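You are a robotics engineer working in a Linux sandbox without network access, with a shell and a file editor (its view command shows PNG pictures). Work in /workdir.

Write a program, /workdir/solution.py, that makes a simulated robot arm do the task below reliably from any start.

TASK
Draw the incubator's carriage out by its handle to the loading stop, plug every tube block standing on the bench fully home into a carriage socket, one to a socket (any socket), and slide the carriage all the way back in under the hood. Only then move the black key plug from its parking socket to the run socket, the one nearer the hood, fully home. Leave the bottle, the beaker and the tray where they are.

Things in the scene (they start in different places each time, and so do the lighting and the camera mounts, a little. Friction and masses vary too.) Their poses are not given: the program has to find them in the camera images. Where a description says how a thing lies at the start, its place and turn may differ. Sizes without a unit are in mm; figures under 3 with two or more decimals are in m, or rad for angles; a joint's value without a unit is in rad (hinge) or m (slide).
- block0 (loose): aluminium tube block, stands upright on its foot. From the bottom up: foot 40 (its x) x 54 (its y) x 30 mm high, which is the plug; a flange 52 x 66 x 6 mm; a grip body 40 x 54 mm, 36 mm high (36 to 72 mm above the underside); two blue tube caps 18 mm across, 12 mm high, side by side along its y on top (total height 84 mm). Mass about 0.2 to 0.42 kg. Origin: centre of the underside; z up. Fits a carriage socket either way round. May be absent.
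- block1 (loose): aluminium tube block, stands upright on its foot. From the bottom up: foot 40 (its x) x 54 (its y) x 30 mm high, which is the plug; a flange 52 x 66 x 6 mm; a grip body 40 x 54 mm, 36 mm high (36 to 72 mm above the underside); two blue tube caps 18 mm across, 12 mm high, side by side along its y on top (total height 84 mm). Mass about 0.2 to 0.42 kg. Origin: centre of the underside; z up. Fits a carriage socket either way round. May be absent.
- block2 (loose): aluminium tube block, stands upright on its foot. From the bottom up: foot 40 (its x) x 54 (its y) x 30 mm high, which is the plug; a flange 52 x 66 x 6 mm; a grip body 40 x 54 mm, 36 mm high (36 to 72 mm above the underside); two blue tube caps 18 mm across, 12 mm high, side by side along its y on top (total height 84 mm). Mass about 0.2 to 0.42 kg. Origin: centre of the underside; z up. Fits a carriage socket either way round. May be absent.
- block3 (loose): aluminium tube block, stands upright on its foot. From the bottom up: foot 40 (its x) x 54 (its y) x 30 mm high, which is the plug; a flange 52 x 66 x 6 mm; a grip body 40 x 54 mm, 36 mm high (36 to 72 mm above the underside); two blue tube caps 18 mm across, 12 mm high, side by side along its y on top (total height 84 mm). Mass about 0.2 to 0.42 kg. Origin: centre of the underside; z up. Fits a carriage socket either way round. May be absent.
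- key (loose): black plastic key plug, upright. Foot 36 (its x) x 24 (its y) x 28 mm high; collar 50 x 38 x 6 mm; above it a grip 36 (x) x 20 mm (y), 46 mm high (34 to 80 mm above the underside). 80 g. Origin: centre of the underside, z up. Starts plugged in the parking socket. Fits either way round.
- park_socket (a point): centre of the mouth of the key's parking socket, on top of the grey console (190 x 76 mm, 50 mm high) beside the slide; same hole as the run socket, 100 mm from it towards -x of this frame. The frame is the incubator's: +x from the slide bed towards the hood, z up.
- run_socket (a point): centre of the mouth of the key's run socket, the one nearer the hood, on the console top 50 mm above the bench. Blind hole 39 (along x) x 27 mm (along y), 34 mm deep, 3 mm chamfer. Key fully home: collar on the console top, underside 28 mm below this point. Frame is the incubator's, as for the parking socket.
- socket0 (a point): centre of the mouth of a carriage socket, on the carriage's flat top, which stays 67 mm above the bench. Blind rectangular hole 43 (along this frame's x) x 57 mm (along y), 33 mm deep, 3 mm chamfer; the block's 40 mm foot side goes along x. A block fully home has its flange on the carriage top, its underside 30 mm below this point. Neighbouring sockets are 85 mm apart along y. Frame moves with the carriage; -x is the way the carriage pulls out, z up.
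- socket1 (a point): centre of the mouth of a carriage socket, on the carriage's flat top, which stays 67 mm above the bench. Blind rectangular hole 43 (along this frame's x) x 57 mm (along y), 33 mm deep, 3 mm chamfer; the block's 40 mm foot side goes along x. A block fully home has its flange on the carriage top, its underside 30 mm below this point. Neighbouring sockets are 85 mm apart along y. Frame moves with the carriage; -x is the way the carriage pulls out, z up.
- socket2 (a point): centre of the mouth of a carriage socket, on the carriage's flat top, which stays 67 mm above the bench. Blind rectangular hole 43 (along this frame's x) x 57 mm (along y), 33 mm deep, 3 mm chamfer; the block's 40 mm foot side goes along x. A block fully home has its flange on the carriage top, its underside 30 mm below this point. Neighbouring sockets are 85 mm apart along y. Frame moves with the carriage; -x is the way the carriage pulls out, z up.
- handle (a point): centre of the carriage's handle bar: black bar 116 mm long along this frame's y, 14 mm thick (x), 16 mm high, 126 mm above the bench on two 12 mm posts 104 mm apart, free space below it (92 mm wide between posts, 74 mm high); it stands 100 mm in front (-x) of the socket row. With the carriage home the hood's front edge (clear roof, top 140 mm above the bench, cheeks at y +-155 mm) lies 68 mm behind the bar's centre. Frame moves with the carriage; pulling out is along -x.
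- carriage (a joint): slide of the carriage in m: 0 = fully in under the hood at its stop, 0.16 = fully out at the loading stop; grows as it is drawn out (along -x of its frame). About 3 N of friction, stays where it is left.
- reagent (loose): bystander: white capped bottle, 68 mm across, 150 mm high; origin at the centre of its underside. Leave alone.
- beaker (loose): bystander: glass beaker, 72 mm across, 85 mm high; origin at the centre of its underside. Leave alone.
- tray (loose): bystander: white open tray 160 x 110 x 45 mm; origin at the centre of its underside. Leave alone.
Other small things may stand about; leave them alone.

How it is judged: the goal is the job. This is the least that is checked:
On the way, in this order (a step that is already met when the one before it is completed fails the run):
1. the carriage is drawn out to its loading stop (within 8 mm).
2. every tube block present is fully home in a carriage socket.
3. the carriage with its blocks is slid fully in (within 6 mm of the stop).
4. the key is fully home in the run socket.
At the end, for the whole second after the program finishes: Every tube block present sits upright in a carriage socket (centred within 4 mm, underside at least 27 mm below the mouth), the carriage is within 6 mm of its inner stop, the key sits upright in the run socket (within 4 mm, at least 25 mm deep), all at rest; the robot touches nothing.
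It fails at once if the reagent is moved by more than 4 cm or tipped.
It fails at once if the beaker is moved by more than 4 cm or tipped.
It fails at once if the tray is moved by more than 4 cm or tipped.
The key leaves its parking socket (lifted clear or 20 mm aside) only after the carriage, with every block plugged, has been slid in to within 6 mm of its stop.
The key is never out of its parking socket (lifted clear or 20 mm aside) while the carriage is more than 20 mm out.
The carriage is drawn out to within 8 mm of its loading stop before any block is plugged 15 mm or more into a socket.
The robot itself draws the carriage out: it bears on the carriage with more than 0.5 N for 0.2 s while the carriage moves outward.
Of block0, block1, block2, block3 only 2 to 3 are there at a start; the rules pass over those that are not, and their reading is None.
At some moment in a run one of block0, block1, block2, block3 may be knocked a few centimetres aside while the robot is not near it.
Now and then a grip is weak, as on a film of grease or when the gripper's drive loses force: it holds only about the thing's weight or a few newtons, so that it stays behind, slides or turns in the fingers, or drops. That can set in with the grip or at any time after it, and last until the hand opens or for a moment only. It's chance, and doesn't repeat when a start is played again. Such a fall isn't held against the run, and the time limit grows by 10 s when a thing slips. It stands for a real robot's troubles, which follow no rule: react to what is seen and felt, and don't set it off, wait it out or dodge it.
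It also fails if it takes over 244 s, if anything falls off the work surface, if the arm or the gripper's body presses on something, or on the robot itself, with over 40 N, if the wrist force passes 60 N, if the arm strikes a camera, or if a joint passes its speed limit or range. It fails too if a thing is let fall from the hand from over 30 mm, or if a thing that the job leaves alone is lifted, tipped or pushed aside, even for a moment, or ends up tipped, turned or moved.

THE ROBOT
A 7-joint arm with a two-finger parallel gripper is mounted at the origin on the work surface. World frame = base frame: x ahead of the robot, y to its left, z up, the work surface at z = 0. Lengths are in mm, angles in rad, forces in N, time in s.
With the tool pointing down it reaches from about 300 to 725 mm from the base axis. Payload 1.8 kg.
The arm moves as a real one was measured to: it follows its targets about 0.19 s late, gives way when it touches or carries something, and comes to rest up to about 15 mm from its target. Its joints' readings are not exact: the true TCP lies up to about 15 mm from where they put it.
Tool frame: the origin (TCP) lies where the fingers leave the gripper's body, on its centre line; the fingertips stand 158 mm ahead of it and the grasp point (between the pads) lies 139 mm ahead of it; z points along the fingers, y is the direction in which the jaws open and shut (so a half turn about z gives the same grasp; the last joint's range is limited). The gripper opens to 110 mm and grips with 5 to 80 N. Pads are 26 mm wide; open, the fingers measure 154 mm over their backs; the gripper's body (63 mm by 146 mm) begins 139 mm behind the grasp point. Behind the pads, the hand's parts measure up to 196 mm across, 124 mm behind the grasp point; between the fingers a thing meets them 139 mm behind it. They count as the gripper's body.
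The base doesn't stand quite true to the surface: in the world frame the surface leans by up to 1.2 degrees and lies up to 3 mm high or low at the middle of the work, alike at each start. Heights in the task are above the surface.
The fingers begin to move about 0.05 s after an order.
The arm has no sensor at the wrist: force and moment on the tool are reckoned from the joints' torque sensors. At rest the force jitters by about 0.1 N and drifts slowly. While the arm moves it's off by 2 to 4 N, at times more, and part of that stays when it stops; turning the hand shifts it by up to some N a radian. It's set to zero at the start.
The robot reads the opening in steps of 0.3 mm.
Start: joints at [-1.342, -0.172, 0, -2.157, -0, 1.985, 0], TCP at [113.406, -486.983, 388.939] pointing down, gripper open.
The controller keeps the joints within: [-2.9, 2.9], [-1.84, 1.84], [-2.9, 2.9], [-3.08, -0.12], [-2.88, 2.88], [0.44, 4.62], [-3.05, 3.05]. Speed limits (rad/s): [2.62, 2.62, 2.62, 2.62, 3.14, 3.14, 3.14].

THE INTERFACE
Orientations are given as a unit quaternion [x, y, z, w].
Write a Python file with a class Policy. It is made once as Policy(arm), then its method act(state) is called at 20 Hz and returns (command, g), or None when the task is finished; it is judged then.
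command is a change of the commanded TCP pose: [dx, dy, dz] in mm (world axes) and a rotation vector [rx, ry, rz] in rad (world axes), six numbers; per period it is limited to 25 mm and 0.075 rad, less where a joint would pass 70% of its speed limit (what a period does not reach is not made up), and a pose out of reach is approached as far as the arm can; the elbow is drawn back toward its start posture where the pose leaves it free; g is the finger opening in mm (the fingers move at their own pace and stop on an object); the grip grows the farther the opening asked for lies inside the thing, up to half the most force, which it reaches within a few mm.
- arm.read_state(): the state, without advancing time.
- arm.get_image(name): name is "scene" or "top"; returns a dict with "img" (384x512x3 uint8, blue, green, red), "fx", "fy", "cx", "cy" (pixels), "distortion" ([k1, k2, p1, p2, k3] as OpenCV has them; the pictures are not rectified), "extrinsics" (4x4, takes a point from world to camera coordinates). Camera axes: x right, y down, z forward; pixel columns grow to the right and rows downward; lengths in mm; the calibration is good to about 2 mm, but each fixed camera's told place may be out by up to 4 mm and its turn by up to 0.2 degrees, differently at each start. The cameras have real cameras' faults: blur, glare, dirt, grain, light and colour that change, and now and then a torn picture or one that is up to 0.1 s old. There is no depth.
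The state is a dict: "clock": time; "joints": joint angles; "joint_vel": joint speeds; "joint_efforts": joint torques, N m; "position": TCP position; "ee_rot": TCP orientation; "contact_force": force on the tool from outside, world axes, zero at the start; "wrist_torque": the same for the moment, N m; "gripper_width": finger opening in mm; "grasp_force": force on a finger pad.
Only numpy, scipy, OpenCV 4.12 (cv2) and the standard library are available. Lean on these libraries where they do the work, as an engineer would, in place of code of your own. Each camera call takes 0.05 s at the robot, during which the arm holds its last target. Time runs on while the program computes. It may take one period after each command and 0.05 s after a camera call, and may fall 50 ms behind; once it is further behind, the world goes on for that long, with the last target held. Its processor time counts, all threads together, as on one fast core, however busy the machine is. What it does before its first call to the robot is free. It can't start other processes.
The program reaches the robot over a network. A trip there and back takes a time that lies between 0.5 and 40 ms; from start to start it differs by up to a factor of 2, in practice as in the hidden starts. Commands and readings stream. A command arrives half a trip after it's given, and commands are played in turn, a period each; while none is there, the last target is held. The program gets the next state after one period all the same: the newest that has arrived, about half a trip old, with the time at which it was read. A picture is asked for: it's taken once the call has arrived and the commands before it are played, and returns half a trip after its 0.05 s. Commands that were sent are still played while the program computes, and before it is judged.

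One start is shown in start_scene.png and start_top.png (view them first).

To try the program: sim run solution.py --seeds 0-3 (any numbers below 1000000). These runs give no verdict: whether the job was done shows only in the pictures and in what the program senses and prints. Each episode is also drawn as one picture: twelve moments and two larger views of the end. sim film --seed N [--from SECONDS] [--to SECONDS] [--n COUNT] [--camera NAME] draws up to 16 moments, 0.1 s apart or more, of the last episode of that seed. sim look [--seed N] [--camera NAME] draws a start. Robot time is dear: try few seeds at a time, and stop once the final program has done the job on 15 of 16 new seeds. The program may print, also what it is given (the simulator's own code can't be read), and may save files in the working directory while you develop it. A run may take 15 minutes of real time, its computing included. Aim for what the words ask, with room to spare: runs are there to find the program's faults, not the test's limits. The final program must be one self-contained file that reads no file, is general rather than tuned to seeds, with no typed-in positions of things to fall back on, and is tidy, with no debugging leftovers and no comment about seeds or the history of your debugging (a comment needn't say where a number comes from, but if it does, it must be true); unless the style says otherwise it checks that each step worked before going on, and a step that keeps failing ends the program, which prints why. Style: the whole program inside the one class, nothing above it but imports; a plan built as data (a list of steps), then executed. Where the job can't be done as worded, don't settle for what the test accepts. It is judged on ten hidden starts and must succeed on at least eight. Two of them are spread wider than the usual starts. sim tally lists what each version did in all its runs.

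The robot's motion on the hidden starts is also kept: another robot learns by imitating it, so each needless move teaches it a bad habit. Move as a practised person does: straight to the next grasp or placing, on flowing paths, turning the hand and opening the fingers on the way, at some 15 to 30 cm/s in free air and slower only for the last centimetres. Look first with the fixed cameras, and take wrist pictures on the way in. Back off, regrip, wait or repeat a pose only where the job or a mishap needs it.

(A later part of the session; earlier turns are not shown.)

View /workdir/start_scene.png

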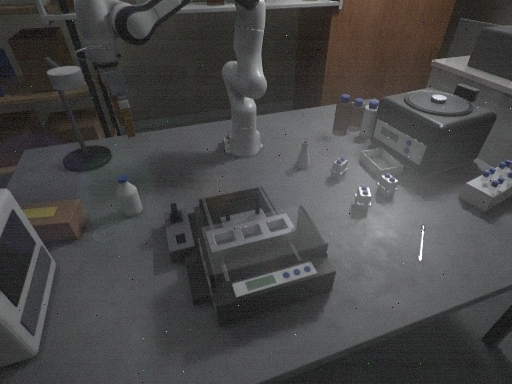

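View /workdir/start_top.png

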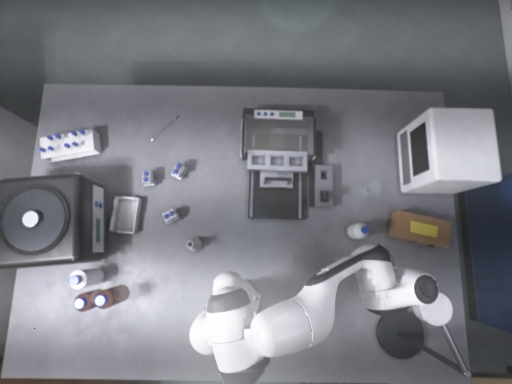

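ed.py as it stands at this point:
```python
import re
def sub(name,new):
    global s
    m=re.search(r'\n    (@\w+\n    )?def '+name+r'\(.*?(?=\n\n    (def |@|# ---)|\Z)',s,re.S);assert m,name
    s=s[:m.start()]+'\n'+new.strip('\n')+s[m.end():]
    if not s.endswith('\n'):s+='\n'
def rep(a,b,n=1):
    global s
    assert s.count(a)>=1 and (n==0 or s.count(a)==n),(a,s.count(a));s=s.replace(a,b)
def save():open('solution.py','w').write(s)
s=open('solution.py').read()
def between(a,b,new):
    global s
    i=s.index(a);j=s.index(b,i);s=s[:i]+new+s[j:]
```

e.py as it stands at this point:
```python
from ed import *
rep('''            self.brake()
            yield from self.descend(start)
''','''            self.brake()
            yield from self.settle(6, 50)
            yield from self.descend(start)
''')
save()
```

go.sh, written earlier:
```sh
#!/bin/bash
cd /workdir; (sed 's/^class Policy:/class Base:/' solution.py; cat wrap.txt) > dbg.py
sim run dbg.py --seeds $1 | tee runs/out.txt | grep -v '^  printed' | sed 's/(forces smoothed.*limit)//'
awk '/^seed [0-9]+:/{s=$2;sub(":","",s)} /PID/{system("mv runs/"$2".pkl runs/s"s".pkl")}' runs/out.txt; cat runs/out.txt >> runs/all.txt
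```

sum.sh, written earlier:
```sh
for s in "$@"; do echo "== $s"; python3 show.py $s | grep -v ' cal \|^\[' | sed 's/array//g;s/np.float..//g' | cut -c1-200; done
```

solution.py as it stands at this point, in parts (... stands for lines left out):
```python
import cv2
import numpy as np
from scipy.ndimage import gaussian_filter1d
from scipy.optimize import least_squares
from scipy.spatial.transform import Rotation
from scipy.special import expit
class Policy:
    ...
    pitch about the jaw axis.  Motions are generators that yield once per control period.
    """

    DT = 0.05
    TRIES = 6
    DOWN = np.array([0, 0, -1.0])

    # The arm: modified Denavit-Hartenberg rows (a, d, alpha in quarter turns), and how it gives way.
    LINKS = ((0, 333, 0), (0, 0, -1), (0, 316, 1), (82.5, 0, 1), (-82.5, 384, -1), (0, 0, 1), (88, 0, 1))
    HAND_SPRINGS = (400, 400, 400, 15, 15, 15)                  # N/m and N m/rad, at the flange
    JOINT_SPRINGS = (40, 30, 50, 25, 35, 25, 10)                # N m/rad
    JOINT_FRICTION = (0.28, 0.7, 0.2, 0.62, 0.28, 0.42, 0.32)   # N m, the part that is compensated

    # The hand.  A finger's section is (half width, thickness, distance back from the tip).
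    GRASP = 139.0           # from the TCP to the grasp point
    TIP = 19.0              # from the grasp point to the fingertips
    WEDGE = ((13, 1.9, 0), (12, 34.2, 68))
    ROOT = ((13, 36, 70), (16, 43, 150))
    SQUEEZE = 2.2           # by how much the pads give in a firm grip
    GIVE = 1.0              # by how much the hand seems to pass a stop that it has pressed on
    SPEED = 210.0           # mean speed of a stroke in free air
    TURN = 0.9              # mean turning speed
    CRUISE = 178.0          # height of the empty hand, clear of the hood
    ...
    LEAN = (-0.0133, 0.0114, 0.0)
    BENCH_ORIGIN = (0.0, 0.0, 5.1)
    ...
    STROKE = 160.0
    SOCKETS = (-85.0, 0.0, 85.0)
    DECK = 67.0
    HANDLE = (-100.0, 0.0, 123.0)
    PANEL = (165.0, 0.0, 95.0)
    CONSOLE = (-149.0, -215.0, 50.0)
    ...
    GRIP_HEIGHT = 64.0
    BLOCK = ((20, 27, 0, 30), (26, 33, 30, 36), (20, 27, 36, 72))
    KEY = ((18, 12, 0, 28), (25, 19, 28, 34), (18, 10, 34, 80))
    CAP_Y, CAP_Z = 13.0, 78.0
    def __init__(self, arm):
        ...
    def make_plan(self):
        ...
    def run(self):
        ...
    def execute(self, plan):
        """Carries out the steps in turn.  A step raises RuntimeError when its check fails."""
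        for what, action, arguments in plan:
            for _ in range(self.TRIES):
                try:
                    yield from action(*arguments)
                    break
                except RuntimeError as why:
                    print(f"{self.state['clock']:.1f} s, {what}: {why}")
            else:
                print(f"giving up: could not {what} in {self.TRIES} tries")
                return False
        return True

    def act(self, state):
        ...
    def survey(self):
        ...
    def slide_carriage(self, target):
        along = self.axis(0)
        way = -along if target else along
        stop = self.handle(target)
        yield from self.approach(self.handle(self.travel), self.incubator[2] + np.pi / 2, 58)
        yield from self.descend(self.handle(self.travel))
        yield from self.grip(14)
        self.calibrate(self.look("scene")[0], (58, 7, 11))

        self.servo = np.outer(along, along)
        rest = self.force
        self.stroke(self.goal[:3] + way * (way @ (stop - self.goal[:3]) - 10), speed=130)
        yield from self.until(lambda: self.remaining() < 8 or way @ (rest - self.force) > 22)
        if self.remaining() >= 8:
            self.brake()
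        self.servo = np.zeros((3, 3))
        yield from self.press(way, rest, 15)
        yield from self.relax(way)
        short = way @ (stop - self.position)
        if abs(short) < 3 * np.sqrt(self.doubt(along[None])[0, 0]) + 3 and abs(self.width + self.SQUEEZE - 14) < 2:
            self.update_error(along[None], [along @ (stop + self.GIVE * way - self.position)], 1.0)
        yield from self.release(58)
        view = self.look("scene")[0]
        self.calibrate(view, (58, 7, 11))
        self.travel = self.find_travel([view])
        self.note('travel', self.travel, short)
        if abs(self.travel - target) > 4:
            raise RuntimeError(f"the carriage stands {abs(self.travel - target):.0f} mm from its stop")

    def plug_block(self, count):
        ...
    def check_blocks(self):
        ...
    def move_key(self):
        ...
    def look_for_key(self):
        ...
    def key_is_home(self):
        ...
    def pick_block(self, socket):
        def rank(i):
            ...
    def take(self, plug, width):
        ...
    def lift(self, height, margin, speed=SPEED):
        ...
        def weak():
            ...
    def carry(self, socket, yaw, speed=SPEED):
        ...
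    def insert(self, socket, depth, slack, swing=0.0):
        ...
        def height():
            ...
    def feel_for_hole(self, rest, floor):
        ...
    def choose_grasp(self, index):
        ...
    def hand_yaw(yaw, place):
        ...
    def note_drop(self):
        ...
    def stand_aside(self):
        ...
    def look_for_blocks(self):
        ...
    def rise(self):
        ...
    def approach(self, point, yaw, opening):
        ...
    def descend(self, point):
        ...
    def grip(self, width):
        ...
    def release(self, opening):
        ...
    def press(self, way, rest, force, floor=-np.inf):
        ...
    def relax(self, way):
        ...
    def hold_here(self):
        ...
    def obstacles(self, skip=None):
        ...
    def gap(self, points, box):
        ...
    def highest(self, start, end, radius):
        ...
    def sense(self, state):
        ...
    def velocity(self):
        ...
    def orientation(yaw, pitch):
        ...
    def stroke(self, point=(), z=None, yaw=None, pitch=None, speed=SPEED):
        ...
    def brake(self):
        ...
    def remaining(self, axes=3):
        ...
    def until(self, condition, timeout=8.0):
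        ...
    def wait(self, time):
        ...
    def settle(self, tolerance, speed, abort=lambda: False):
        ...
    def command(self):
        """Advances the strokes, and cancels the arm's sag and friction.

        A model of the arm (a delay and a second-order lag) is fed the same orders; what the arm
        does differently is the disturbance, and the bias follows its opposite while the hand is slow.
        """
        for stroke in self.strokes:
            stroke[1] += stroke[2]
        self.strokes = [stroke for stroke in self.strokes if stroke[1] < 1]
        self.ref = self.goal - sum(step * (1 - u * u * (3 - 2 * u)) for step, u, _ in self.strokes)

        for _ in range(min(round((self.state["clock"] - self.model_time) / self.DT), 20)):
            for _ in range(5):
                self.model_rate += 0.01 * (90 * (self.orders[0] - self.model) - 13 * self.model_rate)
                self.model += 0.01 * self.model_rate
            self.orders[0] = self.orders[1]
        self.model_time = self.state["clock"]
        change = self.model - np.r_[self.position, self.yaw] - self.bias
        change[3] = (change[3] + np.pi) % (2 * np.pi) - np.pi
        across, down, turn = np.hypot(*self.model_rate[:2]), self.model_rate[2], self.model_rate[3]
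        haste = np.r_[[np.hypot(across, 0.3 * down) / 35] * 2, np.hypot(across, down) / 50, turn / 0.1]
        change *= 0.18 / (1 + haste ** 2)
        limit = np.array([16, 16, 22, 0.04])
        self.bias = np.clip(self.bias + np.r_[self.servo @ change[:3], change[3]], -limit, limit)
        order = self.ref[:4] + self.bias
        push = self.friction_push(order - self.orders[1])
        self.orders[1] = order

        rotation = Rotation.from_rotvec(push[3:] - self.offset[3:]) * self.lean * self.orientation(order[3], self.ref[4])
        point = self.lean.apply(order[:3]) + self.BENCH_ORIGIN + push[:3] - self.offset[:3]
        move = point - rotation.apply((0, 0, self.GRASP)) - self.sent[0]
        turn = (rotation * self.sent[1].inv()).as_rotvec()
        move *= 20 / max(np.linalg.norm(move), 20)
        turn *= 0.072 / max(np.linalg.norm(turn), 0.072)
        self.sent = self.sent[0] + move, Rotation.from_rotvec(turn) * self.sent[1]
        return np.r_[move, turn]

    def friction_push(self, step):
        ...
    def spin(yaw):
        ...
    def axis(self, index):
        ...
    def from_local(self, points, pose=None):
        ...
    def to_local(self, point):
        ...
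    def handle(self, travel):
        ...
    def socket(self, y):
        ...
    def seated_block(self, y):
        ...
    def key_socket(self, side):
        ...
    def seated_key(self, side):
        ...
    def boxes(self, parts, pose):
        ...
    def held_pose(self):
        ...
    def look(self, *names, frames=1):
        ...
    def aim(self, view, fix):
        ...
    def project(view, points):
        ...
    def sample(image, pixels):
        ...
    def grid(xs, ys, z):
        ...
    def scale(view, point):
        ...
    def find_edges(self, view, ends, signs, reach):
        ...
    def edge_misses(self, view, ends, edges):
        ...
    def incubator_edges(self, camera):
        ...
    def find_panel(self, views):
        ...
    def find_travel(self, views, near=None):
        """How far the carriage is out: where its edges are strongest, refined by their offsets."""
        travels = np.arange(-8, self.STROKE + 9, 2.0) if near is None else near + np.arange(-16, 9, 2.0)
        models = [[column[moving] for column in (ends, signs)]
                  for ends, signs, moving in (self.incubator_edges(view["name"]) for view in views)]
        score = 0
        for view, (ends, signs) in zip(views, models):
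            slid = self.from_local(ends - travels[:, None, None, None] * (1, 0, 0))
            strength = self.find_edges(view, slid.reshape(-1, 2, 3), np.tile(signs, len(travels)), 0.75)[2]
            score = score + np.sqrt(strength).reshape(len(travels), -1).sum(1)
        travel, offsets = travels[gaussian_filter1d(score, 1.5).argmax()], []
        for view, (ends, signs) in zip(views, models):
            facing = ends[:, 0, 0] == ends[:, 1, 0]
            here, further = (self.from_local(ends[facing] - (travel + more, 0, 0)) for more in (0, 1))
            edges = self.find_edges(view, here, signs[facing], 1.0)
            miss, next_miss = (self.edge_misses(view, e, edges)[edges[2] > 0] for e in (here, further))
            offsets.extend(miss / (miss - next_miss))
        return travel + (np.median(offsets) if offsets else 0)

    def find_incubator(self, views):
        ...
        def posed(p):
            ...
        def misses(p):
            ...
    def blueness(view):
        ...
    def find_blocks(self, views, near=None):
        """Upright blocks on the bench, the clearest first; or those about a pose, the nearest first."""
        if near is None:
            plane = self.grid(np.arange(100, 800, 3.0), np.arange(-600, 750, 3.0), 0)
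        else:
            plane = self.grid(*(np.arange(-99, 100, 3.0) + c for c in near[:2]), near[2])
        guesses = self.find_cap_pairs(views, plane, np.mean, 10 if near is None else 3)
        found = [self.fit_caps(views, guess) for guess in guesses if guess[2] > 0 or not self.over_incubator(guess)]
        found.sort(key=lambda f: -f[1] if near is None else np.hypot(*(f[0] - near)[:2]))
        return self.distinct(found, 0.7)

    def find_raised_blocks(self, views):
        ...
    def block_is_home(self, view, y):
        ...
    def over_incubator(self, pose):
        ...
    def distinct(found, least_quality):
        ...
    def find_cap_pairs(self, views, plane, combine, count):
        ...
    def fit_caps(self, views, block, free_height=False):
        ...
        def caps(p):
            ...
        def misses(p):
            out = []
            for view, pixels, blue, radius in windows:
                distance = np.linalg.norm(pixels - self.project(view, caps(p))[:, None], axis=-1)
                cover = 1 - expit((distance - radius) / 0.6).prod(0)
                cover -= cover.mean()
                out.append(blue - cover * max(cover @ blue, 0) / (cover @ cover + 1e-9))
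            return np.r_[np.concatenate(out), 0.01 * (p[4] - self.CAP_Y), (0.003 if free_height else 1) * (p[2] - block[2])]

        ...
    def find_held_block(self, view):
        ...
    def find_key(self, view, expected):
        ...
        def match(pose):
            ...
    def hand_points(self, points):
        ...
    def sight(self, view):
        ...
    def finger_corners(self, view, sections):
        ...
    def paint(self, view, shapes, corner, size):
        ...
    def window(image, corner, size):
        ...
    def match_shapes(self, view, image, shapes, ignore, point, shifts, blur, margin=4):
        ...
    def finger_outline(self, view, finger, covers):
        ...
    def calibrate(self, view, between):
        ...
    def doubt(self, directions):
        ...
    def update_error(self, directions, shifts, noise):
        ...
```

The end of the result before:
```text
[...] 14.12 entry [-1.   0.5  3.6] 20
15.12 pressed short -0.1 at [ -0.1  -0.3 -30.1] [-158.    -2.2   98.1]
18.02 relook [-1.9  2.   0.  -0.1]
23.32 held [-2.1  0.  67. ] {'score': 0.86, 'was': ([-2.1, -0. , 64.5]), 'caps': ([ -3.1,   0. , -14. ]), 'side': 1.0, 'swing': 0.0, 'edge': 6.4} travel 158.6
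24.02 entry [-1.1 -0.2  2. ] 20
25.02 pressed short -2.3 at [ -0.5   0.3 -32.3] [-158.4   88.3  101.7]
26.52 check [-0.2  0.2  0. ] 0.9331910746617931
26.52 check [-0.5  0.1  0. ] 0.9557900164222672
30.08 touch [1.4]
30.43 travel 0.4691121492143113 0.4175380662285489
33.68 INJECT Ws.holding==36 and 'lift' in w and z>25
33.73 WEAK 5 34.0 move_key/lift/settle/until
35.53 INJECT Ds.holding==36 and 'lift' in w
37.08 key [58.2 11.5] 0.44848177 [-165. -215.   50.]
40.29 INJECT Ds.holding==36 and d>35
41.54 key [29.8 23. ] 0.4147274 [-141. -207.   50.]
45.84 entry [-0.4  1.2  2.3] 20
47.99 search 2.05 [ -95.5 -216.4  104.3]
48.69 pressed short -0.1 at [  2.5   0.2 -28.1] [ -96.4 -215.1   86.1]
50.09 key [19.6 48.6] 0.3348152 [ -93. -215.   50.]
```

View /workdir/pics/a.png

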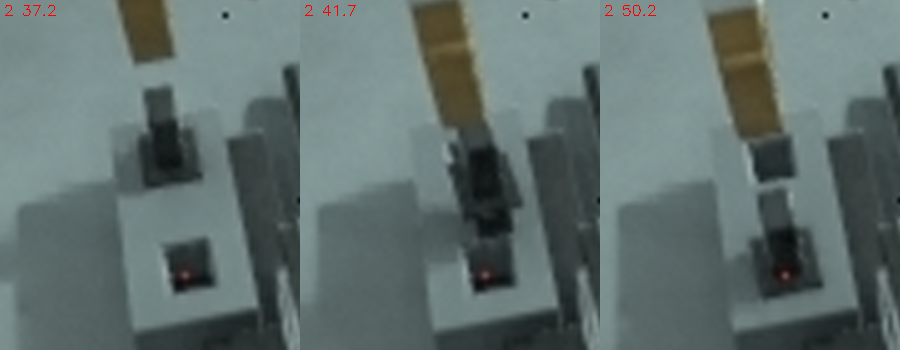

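```bash
cd /workdir && cat > t11.py <<'EOF'
import pickle,glob,numpy as np,cv2,time
from solution import Policy
np.set_printoptions(precision=2,suppress=True,linewidth=200)
class Arm:
    def __init__(s,d):s.d=d;s.i=0
    def get_image(s,n):s.i+=1;return s.d[n][s.i%4]
for k,f in enumerate(sorted(glob.glob('data/g*'))):
    p=Policy(Arm(pickle.load(open(f,'rb'))));v=p.look('scene','top',frames=3);p.find_incubator(v)
    fc=p.fit_caps;Q=[]
    def w(*a):
        r=fc(*a);Q.append(r);return r
    p.fit_caps=w
    print(k,end=' ')
    for vv in (v,v[:1],v[1:]):
        Q.clear();t=time.time();b=p.find_blocks(vv);print(len(b),np.array(sorted([q for _,q in Q if q>.2])[::-1]),[tuple(x[:2].astype(int).tolist()) for x,q in Q if .55<q<.75],end=' | ')
    print('%.2f'%(time.time()-t))
EOF
OMP_NUM_THREADS=1 python3 t11.py
```

```text
0 3 [0.95 0.92 0.92] [] | 3 [0.95 0.9  0.89] [] | 3 [0.97 0.96 0.95 0.41] [] | 0.11
1 3 [0.93 0.93 0.92] [] | 3 [0.95 0.93 0.91] [] | 3 [0.98 0.97 0.95 0.49 0.45 0.45 0.42] [] | 0.20
2 2 [0.96 0.9 ] [] | 2 [0.97 0.92] [] | 2 [0.96 0.93 0.4 ] [] | 0.19
3 2 [0.96 0.96] [] | 2 [0.96 0.96] [] | 2 [0.99 0.96 0.46 0.44 0.31 0.31] [] | 0.19
4 2 [0.97 0.91] [] | 2 [0.96 0.94] [] | 2 [0.99 0.98 0.44 0.43 0.39 0.39 0.32] [] | 0.32
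5 2 [0.82 0.8 ] [] | 2 [0.93 0.84 0.83] [] | 1 [0.75 0.22] [] | 0.13
6 2 [0.97 0.97] [] | 1 [0.74 0.59] [(377, 261), (463, 388)] | 2 [0.98 0.98] [] | 0.17
7 2 [0.98 0.96] [] | 2 [0.96 0.93] [] | 2 [0.99 0.99 0.45 0.45 0.44 0.39 0.38 0.38] [] | 0.23
8 3 [0.96 0.93 0.9 ] [] | 3 [0.94 0.91 0.82] [] | 3 [0.99 0.98 0.96 0.58 0.47 0.34] [(463, 604)] | 0.12
9 3 [0.95 0.92 0.91] [] | 3 [0.96 0.96 0.96] [] | 2 [0.94 0.85 0.32 0.22 0.2 ] [] | 0.21
10 3 [0.97 0.96 0.93] [] | 3 [0.96 0.96 0.96] [] | 3 [0.98 0.96 0.94 0.43] [] | 0.19
11 2 [0.93 0.91] [] | 2 [0.95 0.92] [] | 2 [0.87 0.79 0.41 0.38 0.37] [] | 0.20
12 3 [0.93 0.92 0.91] [] | 3 [0.95 0.95 0.92] [] | 3 [0.97 0.96 0.72 0.37] [(588, 323)] | 0.20
13 3 [0.96 0.95 0.91] [] | 3 [0.95 0.92 0.91] [] | 3 [0.99 0.99 0.96 0.51 0.49 0.48 0.47] [] | 0.17
14 2 [0.93 0.89] [] | 2 [0.94 0.94] [] | 2 [0.95 0.92 0.46] [] | 0.35
15 2 [0.92 0.9 ] [] | 2 [0.94 0.92] [] | 2 [0.97 0.93 0.67 0.44 0.42 0.39] [(322, 462)] | 0.31
```

```bash
cd /workdir && cat > e.py <<'EOF'
from ed import *
import ed,re
rep('''        yield from self.release(58)
        view = self.look("scene")[0]
        self.calibrate(view, (58, 7, 11))
        self.travel = self.find_travel([view])
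''','''        yield from self.release(58)
        view = self.look("scene")[0]
        self.calibrate(view, (58, 7, 11))
        felt = self.HANDLE[0] - self.to_local(self.position)[0] if firm else None
        self.travel = self.find_travel([view], near=felt)
        if abs(self.travel - target) > 4:
            self.travel = self.find_travel(self.look("scene", frames=3), near=felt)
''')
rep('''        short = way @ (stop - self.position)
        if abs(short) < 3 * np.sqrt(self.doubt(along[None])[0, 0]) + 3 and abs(self.width + self.SQUEEZE - 14) < 2:
            self.update_error(along[None], [along @ (stop + self.GIVE * way - self.position)], 1.0)
''','''
        # The stop is a known place, so touching it tells the arm's error along the slide.
        firm = abs(self.width + self.SQUEEZE - 14) < 2
        short = along @ (stop + self.GIVE * way - self.position)
        if firm and abs(short) < 3 * np.sqrt(self.doubt(along[None])[0, 0]) + 3:
            self.update_error(along[None], [short], 1.0)
''')
rep("near + np.arange(-16, 9, 2.0)","near + np.arange(-14, 15, 2.0)")
rep("self.distinct(found, 0.7)","self.distinct(found, 0.65)")
rep('''                    yield from action(*arguments)
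                    break''','''                    yield from action(*arguments)
                    print(f"{self.state['clock']:.1f} s, {what}: ok")
                    break''')
save()
EOF
python3 e.py; cp solution.py dev.py
cat > strip.py <<'EOF'
import re
s=open('dev.py').read()
s=re.sub(r'\n +self\.note\(.*','',s);s=re.sub(r'\n +self\.last = .*','',s)
open('solution.py','w').write(s)
EOF
python3 strip.py; sed -n 50,345p solution.py
```

```bash
cd /workdir && sed -n 345,470p solution.py; awk 'length>120{print FILENAME": "FNR": "length}' solution.py; wc -l solution.py; python3 - <<'EOF'
import re
s=open('solution.py').read()
for n in set(re.findall(r'def (\w+)',s))|set(re.findall(r'\n    ([A-Z_]+) =',s))|set(re.findall(r'self\.(\w+)',s)):
    if len(re.findall(r'\b'+n+r'\b',s))<2:print('once',n)
EOF
python3 -m pyflakes solution.py
```

```text

    # The plugs: how high above the underside they are held, and boxes (half x, half y, bottom, top).
    GRIP_HEIGHT = 64.0
    BLOCK = ((20, 27, 0, 30), (26, 33, 30, 36), (20, 27, 36, 72))
    KEY = ((18, 12, 0, 28), (25, 19, 28, 34), (18, 10, 34, 80))
    CAP_Y, CAP_Z = 13.0, 78.0

    def __init__(self, arm):
        cv2.setNumThreads(1)
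        self.arm = arm
        self.lean = Rotation.from_rotvec(self.LEAN)
        self.camera_fix = {"scene": np.zeros(6), "top": np.zeros(6)}
        self.job = None

        # What is known of the scene.  A plug's pose is the x, y, z of its underside and its yaw.
        self.incubator = None       # x, y, yaw
        self.travel = 0.0           # how far the carriage is out
        self.blocks = []            # the blocks still to be plugged
        self.filled = set()         # local y of each socket that holds a block
        self.key = None
        self.lost = None            # where a plug was last known, after a mishap

        # Kalman estimate of the arm's error: seven joint offsets and a shift against the cameras.
        self.error = np.zeros(10)
        self.error_cov = np.diag([0.007] * 7 + [2.5] * 3) ** 2

        self.strokes = []
        self.bias = np.zeros(4)
        self.sliding = np.zeros(7)
        self.servo = np.eye(3)      # projects on the directions in which the position is servoed
        self.opening = 110.0
        self.holding = None         # width of the plug in the hand
        self.held = None            # its underside in the tool's axes, from the grasp point

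    # ------------------------------------------------------------------ the plan

    def make_plan(self):
        """The steps as (what, action, arguments)."""
        return [("draw the carriage out", self.slide_carriage, (self.STROKE,)),
                *[(f"plug block {n + 1}", self.plug_block, (n + 1,)) for n in range(self.block_count)],
                ("check the blocks", self.check_blocks, ()),
                ("slide the carriage in", self.slide_carriage, (0.0,)),
                ("move the key", self.move_key, ())]

    def run(self):
        if (yield from self.execute([("look at the bench", self.survey, ())])):
            if (yield from self.execute(self.make_plan())):
                print("done")

    def execute(self, plan):
        """Carries out the steps in turn.  A step raises RuntimeError when its check fails."""
        for what, action, arguments in plan:
            for _ in range(self.TRIES):
                try:
                    yield from action(*arguments)
                    print(f"{self.state['clock']:.1f} s, {what}: ok")
                    break
                except RuntimeError as why:
                    print(f"{self.state['clock']:.1f} s, {what}: {why}")
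            else:
                print(f"giving up: could not {what} in {self.TRIES} tries")
                return False
        return True

    def act(self, state):
        self.sense(state)
        if self.job is None:
            self.sent = state["position"].copy(), Rotation.from_quat(state["ee_rot"])
            self.goal = np.r_[self.position, self.yaw, 0.0]
            self.ref = self.goal.copy()
            self.orders = np.tile(self.goal[:4], (2, 1))
            self.model, self.model_rate, self.model_time = self.goal[:4].copy(), np.zeros(4), state["clock"]
            self.trail = [self.position.copy() for _ in range(3)]
            self.job = self.run()
        self.trail = self.trail[1:] + [self.position.copy()]
        try:
            if self.holding and self.width < self.holding - 6:
                self.job.throw(self.note_drop())
            else:
                next(self.job)
        except StopIteration:
            return None
        return self.command(), self.opening

    # ------------------------------------------------------------------ the steps

    def survey(self):
        yield
        views = self.look("scene", "top", frames=3)
        self.find_incubator(views)
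        self.key = self.seated_key(-1)
        self.blocks = self.find_blocks(views)[:len(self.SOCKETS)]
        self.block_count = len(self.blocks)
        if self.block_count < 2:
            raise RuntimeError("fewer than two blocks are in sight")

    def slide_carriage(self, target):
        along = self.axis(0)
        way = -along if target else along
        stop = self.handle(target)
        yield from self.approach(self.handle(self.travel), self.incubator[2] + np.pi / 2, 58)
        yield from self.descend(self.handle(self.travel))
        yield from self.grip(14)
        self.calibrate(self.look("scene")[0], (58, 7, 11))

        self.servo = np.outer(along, along)
        rest = self.force
        self.stroke(self.goal[:3] + way * (way @ (stop - self.goal[:3]) - 10), speed=130)
        yield from self.until(lambda: self.remaining() < 8 or way @ (rest - self.force) > 22)
        if self.remaining() >= 8:
            self.brake()
        self.servo = np.zeros((3, 3))
        yield from self.press(way, rest, 15)
        yield from self.relax(way)

        # The stop is a known place, so touching it tells the arm's error along the slide.
        firm = abs(self.width + self.SQUEEZE - 14) < 2
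        short = along @ (stop + self.GIVE * way - self.position)
        if firm and abs(short) < 3 * np.sqrt(self.doubt(along[None])[0, 0]) + 3:
            self.update_error(along[None], [short], 1.0)
        yield from self.release(58)
        view = self.look("scene")[0]
        self.calibrate(view, (58, 7, 11))
        felt = self.HANDLE[0] - self.to_local(self.position)[0] if firm else None
        self.travel = self.find_travel([view], near=felt)
        if abs(self.travel - target) > 4:
            self.travel = self.find_travel(self.look("scene", frames=3), near=felt)
        if abs(self.travel - target) > 4:
            raise RuntimeError(f"the carriage stands {abs(self.travel - target):.0f} mm from its stop")

    def plug_block(self, count):
        """Plugs blocks, the far sockets first, until this many are home."""
        if self.lost is not None:
            yield from self.look_for_blocks()
        while len(self.filled) < count:
            y = [y for y in self.SOCKETS if y not in self.filled][len(self.filled) - self.block_count]
            if not self.holding:
                yield from self.pick_block(self.socket(y))
            yield from self.lift(max(self.highest(self.position, self.socket(y), 60) + 20, self.DECK + 32), 35)
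            yaw = self.incubator[2] + (np.pi / 2 if self.holding == 40 else np.pi * (self.yaw > np.pi / 2))
            yield from self.carry(self.socket(y), yaw)
            view = self.look("scene")[0]
            self.travel = self.find_travel([view], near=self.travel)
            swing = self.find_held_block(view)
            yield from self.insert(self.socket(y), self.BLOCK[0][3], 8, swing)
            self.filled.add(y)

    def check_blocks(self):
        """On the way to the handle, sees by their caps that the blocks are home, and mends it if not."""
        if self.lost is None and len(self.filled) == self.block_count:
            yield from self.approach(self.handle(self.travel), self.incubator[2] + np.pi / 2, 58)
            view = self.look("scene")[0]
            self.travel = self.find_travel([view], near=self.travel)
            self.lost = next((self.seated_block(y) for y in self.filled if not self.block_is_home(view, y)), None)
        yield from self.plug_block(self.block_count)

    def move_key(self):
        if self.lost is not None:
            yield from self.look_for_key()
        if self.key_is_home():
            return
        if not self.holding:
            yield from self.approach(self.key, self.hand_yaw(self.key[3] + np.pi / 2, self.key), 62)
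            yield from self.take(self.key, 36)
        socket = self.key_socket(1)
        yield from self.lift(socket[2] + 36, 14, 120)
        yield from self.carry(socket, self.incubator[2] + np.pi / 2, 120)
        yield from self.insert(socket, self.KEY[0][3], 20)
        self.lost = self.seated_key(1)
        yield from self.look_for_key()
        if not self.key_is_home():
            raise RuntimeError("the key is not home")

    def look_for_key(self):
        self.stroke(z=self.CRUISE + 20, pitch=0)
        yield from self.settle(10, 60)
        self.key, self.lost = self.find_key(self.look("scene", frames=3)[0], self.lost), None

    def key_is_home(self):
        return np.allclose(self.key, self.seated_key(1))

    # ------------------------------------------------------------------ taking and plugging

    def pick_block(self, socket):
        def rank(i):
            return self.choose_grasp(i)[3] < 8, np.hypot(*(self.blocks[i][:2] - socket[:2]))

        index = min(range(len(self.blocks)), key=rank)
        yaw, width, opening, _ = self.choose_grasp(index)
        yield from self.approach(self.blocks[index], yaw, opening)

        # A last look from above it, in case it has been knocked aside.
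        others = self.blocks[:index] + self.blocks[index + 1:]
        for seen in self.find_blocks(self.look("scene"), near=self.blocks[index]):
            if all(np.hypot(*(seen - other)[:2]) > 25 for other in others):
                change = seen - self.blocks[index]
                if np.hypot(*change[:2]) > 7 or abs(np.sin(change[3])) > 0.2:
                    self.blocks[index] = seen
                    yaw, width, opening, _ = self.choose_grasp(index)
                    yield from self.approach(seen, yaw, opening)
                break
        yield from self.take(self.blocks.pop(index), width)
        self.bias[2] += 5       # the arm sags under the block

    def take(self, plug, width):
        """Comes down on a plug from above it and grips it."""
        self.lost = plug
        yield from self.descend(plug[:3] + (0, 0, self.GRIP_HEIGHT))
        yield from self.grip(width)
        self.calibrate(self.look("scene")[0], ({36: 10, 40: 27, 54: 20}[width], width / 2, 12))
        self.held = self.rotation.inv().apply(plug[:3] - self.position) * (1, 0, 1)
        self.holding, self.source, self.lost = width, plug, None

    def lift(self, height, margin, speed=SPEED):
        """Raises the held plug's underside to within a margin of a height.

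        If the grip is felt to fail meanwhile, the plug is put back and gripped again.
        """
        def weak():
            return self.state["grasp_force"] < 12

        start, top, width = self.goal[:3].copy(), height + self.held[2], self.holding
        self.stroke(z=top, speed=speed)
        yield from self.until(lambda: self.ref[2] > top - margin or weak())
        if weak() and np.hypot(*(start - self.source[:3])[:2]) < 8:
            self.brake()
            yield from self.settle(6, 50)
            yield from self.descend(start)
            yield from self.release(width + 12)
            yield from self.take(self.source, width)
            raise RuntimeError("the grip was too weak and had to be renewed")

    def carry(self, socket, yaw, speed=SPEED):
        """Brings the lifted plug to hover over a socket."""
        rim = socket - self.orientation(yaw, self.goal[4]).apply(self.held)
        self.stroke(rim[:2], yaw=yaw, speed=speed)
        yield from self.until(lambda: self.remaining(2) < 25)
        self.stroke(z=rim[2] + 22)
        yield from self.settle(5.0, 16)

    def insert(self, socket, depth, slack, swing=0.0):
        """Lowers the held plug into a socket, presses it home and lets go."""
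        pitch = self.goal[4] if abs(swing - self.goal[4]) < 0.04 else swing
        turn = self.orientation(self.goal[3], pitch) * self.orientation(self.goal[3], self.goal[4]).inv()
        rim = socket - (turn * self.rotation).apply(self.held)
        self.stroke(rim[:2], pitch=pitch)

        def height():
            return self.position[2] - rim[2]

        # A steady descent keeps the joints sliding one way, so that the servo holds the line well.
        rest, waits = self.force, 20
        while height() > -6 and self.force[2] - rest[2] < 3.5 and self.goal[2] > self.position[2] - 30:
            astray = np.hypot(*(rim - self.position)[:2]) > 1.5 and 4 < height() < 14 and waits > 0
            waits -= astray
            self.goal[2] -= (10 if astray else 35) * self.DT
            if height() > 8:
                rest = rest + 0.3 * (self.force - rest)
            if height() < 4 and self.servo.any():
                self.servo = np.zeros((3, 3))
            yield
        self.servo = np.zeros((3, 3))
        if height() > -6:
            yield from self.feel_for_hole(rest, min(height(), 3) - 8 + rim[2] if height() < 6 else self.position[2] - 8)
        if height() < -4:
            yield from self.press(self.DOWN, rest, 10, rim[2] - depth)
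        short = height() + depth
        yield from self.relax(self.DOWN)
        if short > slack:
            self.held[2] += max(short - depth, 0)
            self.hold_here()
            raise RuntimeError(f"the plug stopped {short:.0f} mm short of home")
        yield from self.release(self.holding + 20)

    def feel_for_hole(self, rest, floor):
        """Spirals over the rim, too lightly to stick on its chamfer, until the hand sinks to the floor."""
        circle = np.zeros(2)
        for time in np.arange(0, 5.5, self.DT):
            if self.position[2] < floor:
                break
            radius, phase = min(25 * time, 5 + 4 * time), 2 * np.pi * time
            step = radius * np.array([np.cos(phase), np.sin(phase)]) - circle
            self.goal[:3] += np.r_[step, np.clip(6 * (self.force[2] - rest[2] - 3.5), -25, 25) * self.DT]
            circle += step
            yield
        self.stroke(self.position[:2])

    def choose_grasp(self, index):
        """The hand's yaw, the width gripped, the opening and the room around the fingers for a block.

        Across the narrow side is preferred: the jaws then centre the block the way the scene camera
        judges worst.
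        """
        block, options = self.blocks[index], []
        for width, turn in ((40, np.pi / 2), (54, 0)):
            yaw, room = self.hand_yaw(block[3] + turn, block), 100
```

```text
            yaw, room = self.hand_yaw(block[3] + turn, block), 100
            for box in self.obstacles(skip=index):
                reach = box[5] - (block[2] + self.GRIP_HEIGHT - self.TIP)
                if reach > -4:
                    back = width / 2 + min(2 + 0.48 * max(reach, 0), 43)
                    outline = np.mgrid[-13:14:13, -back:back:9j, :1].reshape(3, -1).T
                    room = min(room, self.gap(outline @ self.spin(yaw).T + block[:3], box))
            options.append((yaw, width, width + 2 * np.clip(room - 5, 7, 15), room))
        return options[0] if options[0][3] >= min(10, options[1][3]) else options[1]

    @staticmethod
    def hand_yaw(yaw, place):
        """Of a grasp's two yaws, the one that keeps the last joint well within its range."""
        middle = np.pi / 2 + np.arctan2(place[1], place[0]) / 4
        return middle + (yaw - middle + np.pi / 2) % np.pi - np.pi / 2

    # ------------------------------------------------------------------ after a mishap

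    def note_drop(self):
        """Brakes the hand when the jaws have closed on nothing, and gives the error to raise."""
        self.lost, self.holding = self.source, None
        self.brake()
        self.servo = np.eye(3)
        self.bias[2] = 0
        return RuntimeError("it slipped out of the fingers")

    def stand_aside(self):
        """Takes the hand out of both cameras' view of the blocks and the carriage."""
        self.stroke(z=self.CRUISE + 50, pitch=0)
        yield from self.until(lambda: self.ref[2] > self.CRUISE)
        bearing = np.arctan2(self.incubator[1], self.incubator[0]) - 0.55
        self.stroke(self.spin(bearing)[:2, 0] * 450, yaw=np.pi / 2)
        yield from self.settle(20, 100)

    def look_for_blocks(self):
        """Finds a lost block where it was taken, or else takes stock of all blocks anew."""
        self.stroke(z=max(self.CRUISE, self.lost[2] + 150), pitch=0)
        yield from self.settle(25, 200)
        seen = self.find_blocks(self.look("scene"), near=self.lost) if self.lost[2] == 0 else []
        if seen and np.hypot(*(seen[0] - self.lost)[:2]) < 15:
            self.blocks.append(seen[0])
        else:
            yield from self.stand_aside()
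            views = self.look("scene", "top", frames=3)
            self.travel = self.find_travel(views)
            self.blocks = self.find_blocks(views)
            self.filled |= {y for y in self.SOCKETS if self.block_is_home(views[0], y)}
            for block in self.find_raised_blocks(views):
                y = min(self.SOCKETS, key=lambda y: np.linalg.norm(self.socket(y) - block[:3]))
                offset = (block - self.seated_block(y))[:3]
                if np.linalg.norm(offset) < 7:
                    self.filled.add(y)
                else:
                    self.filled -= {y} if np.hypot(*offset[:2]) < 30 else set()
                    self.blocks.append(block)
            if len(self.blocks) + len(self.filled) < self.block_count:
                raise RuntimeError("a block is nowhere to be seen standing upright")
        self.lost = None

    # ------------------------------------------------------------------ simple skills

    def rise(self):
        if self.goal[2] < self.CRUISE:
            self.stroke(z=self.CRUISE, pitch=0)
            yield from self.until(lambda: self.ref[2] > self.CRUISE - 28)

    def approach(self, point, yaw, opening):
        """Takes the empty hand up and across until it is nearly over the point."""
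        yield from self.rise()
        self.opening = opening
        self.stroke(point[:2], yaw=yaw)
        if self.goal[2] > self.CRUISE:
            yield from self.until(lambda: self.remaining(2) < 200)
            self.stroke(z=self.CRUISE, speed=80)
        yield from self.until(lambda: self.remaining(2) < 15 and abs(self.goal[3] - self.ref[3]) < 0.1)

    def descend(self, point):
        rest = self.force
        self.stroke(point, speed=130)
        yield from self.settle(4.0, 25, abort=lambda: self.force[2] - rest[2] > 9)
        if self.position[2] > point[2] + 7:
            yield from self.relax(self.DOWN)
            self.hold_here()
            raise RuntimeError("the fingers came down on something")

    def grip(self, width):
        opening, self.opening = self.opening, width - 10
        self.servo = np.zeros((3, 3))
        yield from self.until(lambda: self.state["grasp_force"] > 25, 0.9)
        yield from self.wait(0.1)
        self.hold_here()
        found, force = self.width + self.SQUEEZE, self.state["grasp_force"]
        if abs(found - width) > 4 or force < 20:
            yield from self.release(opening)
            raise RuntimeError(f"the jaws closed on {found:.0f} mm, not {width} mm, with {force:.0f} N")

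    def release(self, opening):
        self.holding, self.opening = None, opening
        yield from self.until(lambda: self.width > opening - 2, 1.0)
        self.hold_here()

    def press(self, way, rest, force, floor=-np.inf):
        """Advances along a direction until the hand stands still against the force.

        The arm's springs turn a push downwards partly outwards, so below the floor on which it expects
        to land the push leans towards the base.
        """
        inwards = -np.r_[self.position[:2], 0] / np.hypot(*self.position[:2])
        standing = 0
        for _ in range(100):
            load = way @ (rest - self.force)
            standing = standing + 1 if abs(way @ self.velocity) < 6 and load > 0.7 * force else 0
            if standing > 2:
                return
            step = np.clip(8 * (force - load), -30, 50) * self.DT
            self.goal[:3] += step * (way + 0.5 * inwards * (self.goal[2] < floor))
            yield

    def relax(self, way):
        """Takes off the load with which the hand is pressing along a direction."""
        self.strokes = []
        self.servo = np.zeros((3, 3))
        self.goal = np.r_[self.position, self.ref[3:]]
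        self.bias[:3] -= way * (way @ self.bias[:3])
        yield from self.wait(0.2)

solution.py: 586: 121
solution.py: 883: 124
1079 solution.py
once __init__
once act
```

```bash
cd /workdir && cp dev.py solution.py && cat > e.py <<'EOF'
from ed import *
between("        if height() > -6:\n            yield from self.feel","            yield from self.press(self.DOWN","        if height() <= -6 or (yield from self.feel_for_hole(rest)):\n")
sub('feel_for_hole','''
    def feel_for_hole(self, rest):
        """Spirals over the rim, too lightly to stick on its chamfer.  Tells whether the plug sank in."""
        circle, floor = np.zeros(2), self.position[2] - 8
        for time in np.arange(0, 5.5, self.DT):
            if self.position[2] < floor:
                break
            radius, phase = min(25 * time, 5 + 4 * time), 2 * np.pi * time
            step = radius * np.array([np.cos(phase), np.sin(phase)]) - circle
            self.goal[:3] += np.r_[step, np.clip(6 * (self.force[2] - rest[2] - 3.5), -25, 25) * self.DT]
            circle += step
            yield
        self.note('search %.2f' % time, self.loc(self.position))
        self.stroke(self.position[:2])
        return self.position[2] < floor
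''')
rep('"""Lowers the held plug into a socket, presses it home and lets go."""','''"""Lowers the held plug into a socket, presses it home and lets go.

        slack is by how much the hand may stop short, the plug having slid down in the fingers.
        """''')
sub('grip','''
    def grip(self, width):
        """Closes the jaws on a thing of this width, anew if they find it but hold it weakly."""
        opening = self.opening
        for _ in range(3):
            self.opening, self.servo = width - 10, np.zeros((3, 3))
            yield from self.until(lambda: self.state["grasp_force"] > 25, 0.6)
            yield from self.wait(0.1)
            self.hold_here()
            found, force = self.width + self.SQUEEZE, self.state["grasp_force"]
            if abs(found - width) < 4 and force > 20:
                return
            yield from self.release(opening)
            if abs(found - width) > 4:
                break
        raise RuntimeError(f"the jaws closed on {found:.0f} mm with {force:.0f} N, where {width} mm was expected")
''')
rep('''                    self.filled -= {y} if np.hypot(*offset[:2]) < 30 else set()
                    self.blocks.append(block)
''','''                    self.blocks.append(block)
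                    if np.hypot(*offset[:2]) < 30:
                        self.filled.discard(y)
''')
rep('''        rotation = Rotation.from_rotvec(push[3:] - self.offset[3:]) * self.lean * self.orientation(order[3], self.ref[4])
''','''        rotation = self.lean * self.orientation(order[3], self.ref[4])
        rotation = Rotation.from_rotvec(push[3:] - self.offset[3:]) * rotation
''')
rep('''            return np.r_[np.concatenate(out), 0.01 * (p[4] - self.CAP_Y), (0.003 if free_height else 1) * (p[2] - block[2])]
''','''            priors = 0.01 * (p[4] - self.CAP_Y), (0.003 if free_height else 1) * (p[2] - block[2])
            return np.concatenate([*out, priors])
''')
rep('''        self.key = None
''','''        self.block_count = 0
        self.key = None
''')
rep('''        self.held = None            # its underside in the tool's axes, from the grasp point
''','''        self.held = None            # its underside in the tool's axes, from the grasp point
        self.source = None          # the pose from which it was taken
''')
rep('''    def slide_carriage(self, target):
''','''    def slide_carriage(self, target):
        """Takes the handle, slides the carriage against a stop and checks it in the scene picture."""
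''')
rep('''    def survey(self):
''','''    def survey(self):
        """Finds the incubator and the blocks with both fixed cameras."""
''')
rep('''    def move_key(self):
''','''    def move_key(self):
        """Plugs the key into the run socket and checks it in the scene picture."""
''')
rep('''    def pick_block(self, socket):
''','''    def pick_block(self, socket):
        """Takes the block nearest the socket among those with room for the fingers."""
''')
rep('''    # The arm: modified''','''    # The arm: modified''')
save()
EOF
python3 e.py; cp solution.py dev.py; python3 strip.py; sed -n 1,50p solution.py; grep -n "note(\|self.last\|self.loc\b" solution.py; python3 - <<'EOF'
import pickle,glob
for f in glob.glob('keep/s*.pkl'):
    L=pickle.load(open(f,'rb'))['log'];print(f,{round(l['w']) for l in L if 'press' in l['where'] or 'insert' in l['where'] and 'release' not in l['where']})
EOF
```

```text
import cv2
import numpy as np
from scipy.ndimage import gaussian_filter1d
from scipy.optimize import least_squares
from scipy.spatial.transform import Rotation
from scipy.special import expit


class Policy:
    """Loads the incubator's carriage with the tube blocks and moves its key to "run".

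    Lengths are in mm.  Poses are in the bench frame (z = 0 on the leaning bench) unless they are
    called local: the incubator's frame, with its origin under the middle socket of the closed
    carriage.  A hand pose is (x, y, z) of the grasp point, the yaw of the tool's x axis and a
    pitch about the jaw axis.  Motions are generators that yield once per control period.
    """

    DT = 0.05
    TRIES = 6
    DOWN = np.array([0, 0, -1.0])

    # The arm: modified Denavit-Hartenberg rows (a, d, alpha in quarter turns), and how it gives way.
    LINKS = ((0, 333, 0), (0, 0, -1), (0, 316, 1), (82.5, 0, 1), (-82.5, 384, -1), (0, 0, 1), (88, 0, 1))
    HAND_SPRINGS = (400, 400, 400, 15, 15, 15)                  # N/m and N m/rad, at the flange
    JOINT_SPRINGS = (40, 30, 50, 25, 35, 25, 10)                # N m/rad
    JOINT_FRICTION = (0.28, 0.7, 0.2, 0.62, 0.28, 0.42, 0.32)   # N m, the part that is compensated

    # The hand.  A finger's section is (half width, thickness, distance back from the tip).
    GRASP = 139.0           # from the TCP to the grasp point
    TIP = 19.0              # from the grasp point to the fingertips
    WEDGE = ((13, 1.9, 0), (12, 34.2, 68))
    ROOT = ((13, 36, 70), (16, 43, 150))
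    SQUEEZE = 2.2           # by how much the pads give in a firm grip
    GIVE = 1.0              # by how much the hand seems to pass a stop that it has pressed on
    SPEED = 210.0           # mean speed of a stroke in free air
    TURN = 0.9              # mean turning speed
    CRUISE = 178.0          # height of the empty hand, clear of the hood

    # The bench's lean against the base, as measured with the cameras.
    LEAN = (-0.0133, 0.0114, 0.0)
    BENCH_ORIGIN = (0.0, 0.0, 5.1)

    # The incubator's own dimensions, local.
    STROKE = 160.0
    SOCKETS = (-85.0, 0.0, 85.0)
    DECK = 67.0
    HANDLE = (-100.0, 0.0, 123.0)
    PANEL = (165.0, 0.0, 95.0)
    CONSOLE = (-149.0, -215.0, 50.0)

keep/s5.pkl {34, 35, 12, 38}
keep/s6.pkl {34, 11, 12, 38}
keep/s7.pkl {34, 12, 38}
keep/s10.pkl {34, 12, 38}
keep/s9.pkl {34, 12, 38}
keep/s8.pkl {34, 12, 38}
keep/s3.pkl {33, 11, 12, 38}
keep/s1.pkl {34, 11, 12, 38}
keep/s11.pkl {33, 11, 12, 38}
keep/s0.pkl {34, 12, 38}
keep/s4.pkl {11, 12, 38}
keep/s2.pkl {34, 12, 38}
```

```bash
cd /workdir && cp dev.py solution.py && sed -i 's/return options\[0\] if options\[0\]\[3\] >= min(10, options\[1\]\[3\]) else options\[1\]/return options[1]/' solution.py && ./go.sh 13; sh sum.sh 13; python3 strip.py
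```

```text
seed 13: ran (64.91 s, 0.84 s of it while the program computed)
  peaks : {'wrist_N': 17.21, 'joint_speed': 0.7}
    0.1 s, look at the bench: ok
    7.5 s, draw the carriage out: ok
    21.0 s, plug block 1: the plug stopped 30 mm short of home
    29.4 s, plug block 1: the plug stopped 25 mm short of home
    37.9 s, plug block 1: the plug stopped 27 mm short of home
    46.4 s, plug block 1: the plug stopped 25 mm short of home
    55.0 s, plug block 1: the plug stopped 25 mm short of home
    63.6 s, plug block 1: the plug stopped 27 mm short of home
    giving up: could not plug block 1 in 6 tries
    PID 28857 dq [ 5.2  4.7  4.7 -7.4  1.8 -4.3 -0. ] [-1.8  2.7 -0.2]
seed 13 drawn, picture: /workdir/pics/film_46_13.png
1 run
== 13
7.15 touch [-10.1]
7.50 travel 158.17126974536677 -10.086589552676989
8.90 relook [1.1 0.6 0.  0. ]
14.26 held [ 2.9  0.  66.2] {'score': 0.93, 'was': ([-1.8, -0. , 62.7]), 'caps': ([  1.2,   0. , -14.8]), 'side': 0.5, 'swing': 0.015, 'edge': 4.7} travel 158.3
15.01 entry [-4.1 27.8  3.5] 12
20.76 search 5.45 [-155.1  -27.6  133.6]
20.76 pressed short 30.4 at [-0.5 57.5  0.4] [-155.1  -27.6  133.6]
22.51 held [ 6.9  0.  71.6] {'score': 0.92, 'was': ([ 2.9,  0. , 66.6]), 'caps': ([ 6.9,  0. , -9.4]), 'side': 0.0, 'swing': 0.0, 'edge': 6.1} travel 158.2
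23.26 entry [-3.8 28.2  3.6] 11
29.21 search 5.45 [-143.6  -30.3  133.6]
29.21 pressed short 25.1 at [ 6.1 55.8 -4.9] [-143.6  -30.3  133.6]
30.96 held [ 8.4  0.  70.1] {'score': 0.92, 'was': ([ 6.9,  0. , 71.6]), 'caps': ([  5.9,   0. , -10.9]), 'side': 2.5, 'swing': 0.0, 'edge': 6.5} travel 158.1
31.81 entry [-4.5 28.   3.8] 14
37.71 search 5.45 [-145.4  -29.6  133.7]
37.71 pressed short 26.8 at [ 2.9 56.3 -3.2] [-145.4  -29.6  133.7]
39.46 held [ 1.9  0.  71.1] {'score': 0.92, 'was': ([ 8.4,  0. , 70.1]), 'caps': ([ 5.4,  0. , -9.9]), 'side': -3.5, 'swing': 0.0, 'edge': 6.2} travel 157.5
40.26 entry [-4.4 27.6  3.7] 13
46.21 search 5.45 [-153.5  -29.1  133.5]
46.21 pressed short 25.4 at [ 0.7 56.2 -4.6] [-153.5  -29.1  133.5]
48.01 held [ 4.4  0.  71.6] {'score': 0.92, 'was': ([ 1.9,  0. , 71.1]), 'caps': ([ 5.9,  0. , -9.4]), 'side': -1.5, 'swing': 0.0, 'edge': 6.1} travel 156.9
48.91 entry [-3.2 28.   3.7] 11
54.81 search 5.45 [-146.4  -29.5  133.7]
54.81 pressed short 25.1 at [ 4.7 56.3 -4.9] [-146.4  -29.5  133.7]
56.61 held [ 8.9  0.  70.1] {'score': 0.92, 'was': ([ 4.4,  0. , 71.6]), 'caps': ([  5.4,   0. , -10.9]), 'side': 3.5, 'swing': 0.0, 'edge': 5.9} travel 156.8
57.56 entry [-3.6 27.9  3.5] 12
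63.41 search 5.45 [-141.2  -30.2  133.7]
63.41 pressed short 26.7 at [ 5.3 55.9 -3.3] [-141.2  -30.2  133.7]
```

```bash
cd /workdir && python3 - <<'EOF'
import pickle,numpy as np
np.set_printoptions(precision=2,suppress=True,linewidth=200)
d=pickle.load(open('runs/s13.pkl','rb'));print(d['inc'])
for l in d['log'][:310:10]:print('%.1f'%l['t'],l['q'],'ref',l['ref'],'yaw %.2f'%l['rot'].as_euler('ZYX')[0],l['pos'])
EOF
```

```text
[690.29 -73.53  -0.07]
0.0 [-1.34 -0.17  0.   -2.16  0.    1.98 -0.  ] ref [ 110.67 -490.25  239.09   -1.34    0.  ] yaw -1.34 [ 110.67 -490.25  239.09]
1.6 [-1.33 -0.18  0.01 -2.18  0.    1.99 -0.03] ref [ 139.29 -461.43  239.09   -1.15    0.  ] yaw -1.29 [ 120.31 -481.12  236.45]
2.1 [-1.23 -0.28  0.06 -2.27  0.    1.99 -0.24] ref [ 211.64 -388.6   239.09   -0.67    0.  ] yaw -0.93 [ 176.17 -430.    238.  ]
2.6 [-1.02 -0.38  0.12 -2.37  0.02  1.99 -0.57] ref [ 307.43 -292.16  239.09   -0.03    0.  ] yaw -0.35 [ 263.45 -341.36  238.65]
3.1 [-0.77 -0.39  0.19 -2.38  0.05  1.99 -0.92] ref [ 406.39 -192.53  238.34    0.63    0.  ] yaw 0.32 [ 356.88 -236.05  239.41]
3.6 [-0.55 -0.24  0.25 -2.3   0.05  2.06 -1.26] ref [ 488.24 -110.13  189.67    1.18    0.  ] yaw 0.93 [ 449.   -142.23  219.14]
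4.2 [-0.42 -0.04  0.28 -2.2   0.01  2.14 -1.51] ref [532.68 -65.38 173.25   1.48   0.  ] yaw 1.36 [511.33 -75.93 175.22]
4.7 [-0.36  0.07  0.26 -2.17 -0.03  2.22 -1.57] ref [535.7  -62.35 123.     1.5    0.  ] yaw 1.49 [535.39 -58.51 140.48]
5.2 [-0.33  0.11  0.22 -2.18 -0.03  2.26 -1.59] ref [535.7  -62.35 123.     1.5    0.  ] yaw 1.50 [536.86 -62.49 118.6 ]
5.7 [-0.29  0.1   0.18 -2.17 -0.03  2.26 -1.59] ref [537.15 -57.71 124.09   1.5    0.  ] yaw 1.51 [541.74 -58.04 124.09]
6.2 [-0.26  0.02  0.16 -2.28 -0.02  2.3  -1.59] ref [454.31 -51.72 124.09   1.5    0.  ] yaw 1.50 [514.29 -56.09 123.81]
6.7 [-0.24 -0.19  0.13 -2.52  0.01  2.33 -1.61] ref [418.84 -49.15 124.09   1.5    0.  ] yaw 1.50 [439.77 -50.82 123.15]
7.2 [-0.22 -0.21  0.11 -2.54  0.01  2.35 -1.61] ref [430.34 -47.54 115.89   1.5    0.  ] yaw 1.50 [430.94 -47.54 116.07]
7.8 [-0.22 -0.2   0.1  -2.52  0.01  2.33 -1.61] ref [432.53 -48.57 149.17   1.5    0.  ] yaw 1.49 [430.9  -48.49 119.38]
8.2 [-0.17 -0.29  0.09 -2.45  0.01  2.17 -1.61] ref [431.45  30.3  178.     1.63   0.  ] yaw 1.54 [433.76 -30.13 179.63]
8.8 [ 0.02 -0.28  0.23 -2.43  0.05  2.16 -1.55] ref [429.46 175.51 178.     1.87   0.  ] yaw 1.77 [424.06 110.94 182.85]
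9.3 [ 0.15 -0.16  0.29 -2.34  0.05  2.19 -1.51] ref [429.02 207.49 128.48   1.92   0.  ] yaw 1.92 [424.21 207.75 170.75]
9.8 [ 0.18 -0.    0.26 -2.42 -0.    2.41 -1.48] ref [429.02 207.49  64.     1.92   0.  ] yaw 1.92 [426.99 206.58  83.15]
10.3 [ 0.22  0.05  0.22 -2.42 -0.01  2.46 -1.47] ref [429.02 207.49  64.     1.92   0.  ] yaw 1.92 [429.53 208.96  62.72]
10.8 [ 0.25  0.04  0.18 -2.41 -0.01  2.43 -1.47] ref [430.43 209.23 124.21   1.92   0.  ] yaw 1.92 [429.56 207.51  70.41]
11.3 [ 0.28 -0.14  0.15 -2.28  0.    2.13 -1.49] ref [435.63 189.58 216.38   1.99   0.  ] yaw 1.93 [436.5  205.98 185.45]
11.8 [ 0.27 -0.2   0.01 -2.26 -0.    2.06 -1.86] ref [467.39  69.56 216.71   2.37   0.  ] yaw 2.16 [452.45 137.81 218.21]
12.3 [ 0.17 -0.17 -0.19 -2.22 -0.04  2.06 -2.6 ] ref [505.79 -75.56 216.71   2.84   0.  ] yaw 2.61 [485.32  -9.5  216.86]
12.8 [ 0.46 -0.09 -0.65 -2.11 -0.07  2.04 -3.03] ref [ 524.63 -146.76  192.32    3.07    0.  ] yaw 2.89 [ 510.34 -103.42  218.4 ]
13.3 [ 1.28 -0.11 -1.47 -2.15 -0.17  2.12 -3.04] ref [ 524.63 -146.77  151.71    3.07    0.  ] yaw 2.95 [ 511.01 -118.56  178.51]
13.8 [ 1.51 -0.2  -1.7  -2.14 -0.27  2.14 -3.  ] ref [ 524.63 -146.77  151.71    3.07    0.  ] yaw 2.97 [ 515.75 -122.24  160.35]
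14.4 [ 1.57 -0.31 -1.73 -2.13 -0.38  2.14 -2.92] ref [ 529.97 -147.31  144.71    3.07    0.  ] yaw 2.97 [ 521.81 -119.09  149.23]
14.9 [ 1.62 -0.38 -1.77 -2.12 -0.46  2.14 -2.87] ref [ 529.97 -147.31  135.96    3.07    0.  ] yaw 2.97 [ 527.59 -119.18  138.28]
15.4 [ 1.62 -0.42 -1.77 -2.12 -0.51  2.14 -2.83] ref [ 532.17 -144.27  130.4     3.07    0.  ] yaw 2.97 [ 530.2  -119.72  132.86]
15.9 [ 1.6  -0.43 -1.75 -2.13 -0.53  2.14 -2.82] ref [ 525.5  -153.46  126.6     3.07    0.  ] yaw 2.98 [ 527.29 -118.76  132.89]
16.4 [ 1.64 -0.47 -1.78 -2.09 -0.56  2.11 -2.81] ref [ 535.61 -139.54  128.11    3.07    0.  ] yaw 2.97 [ 535.04 -125.67  133.67]
```

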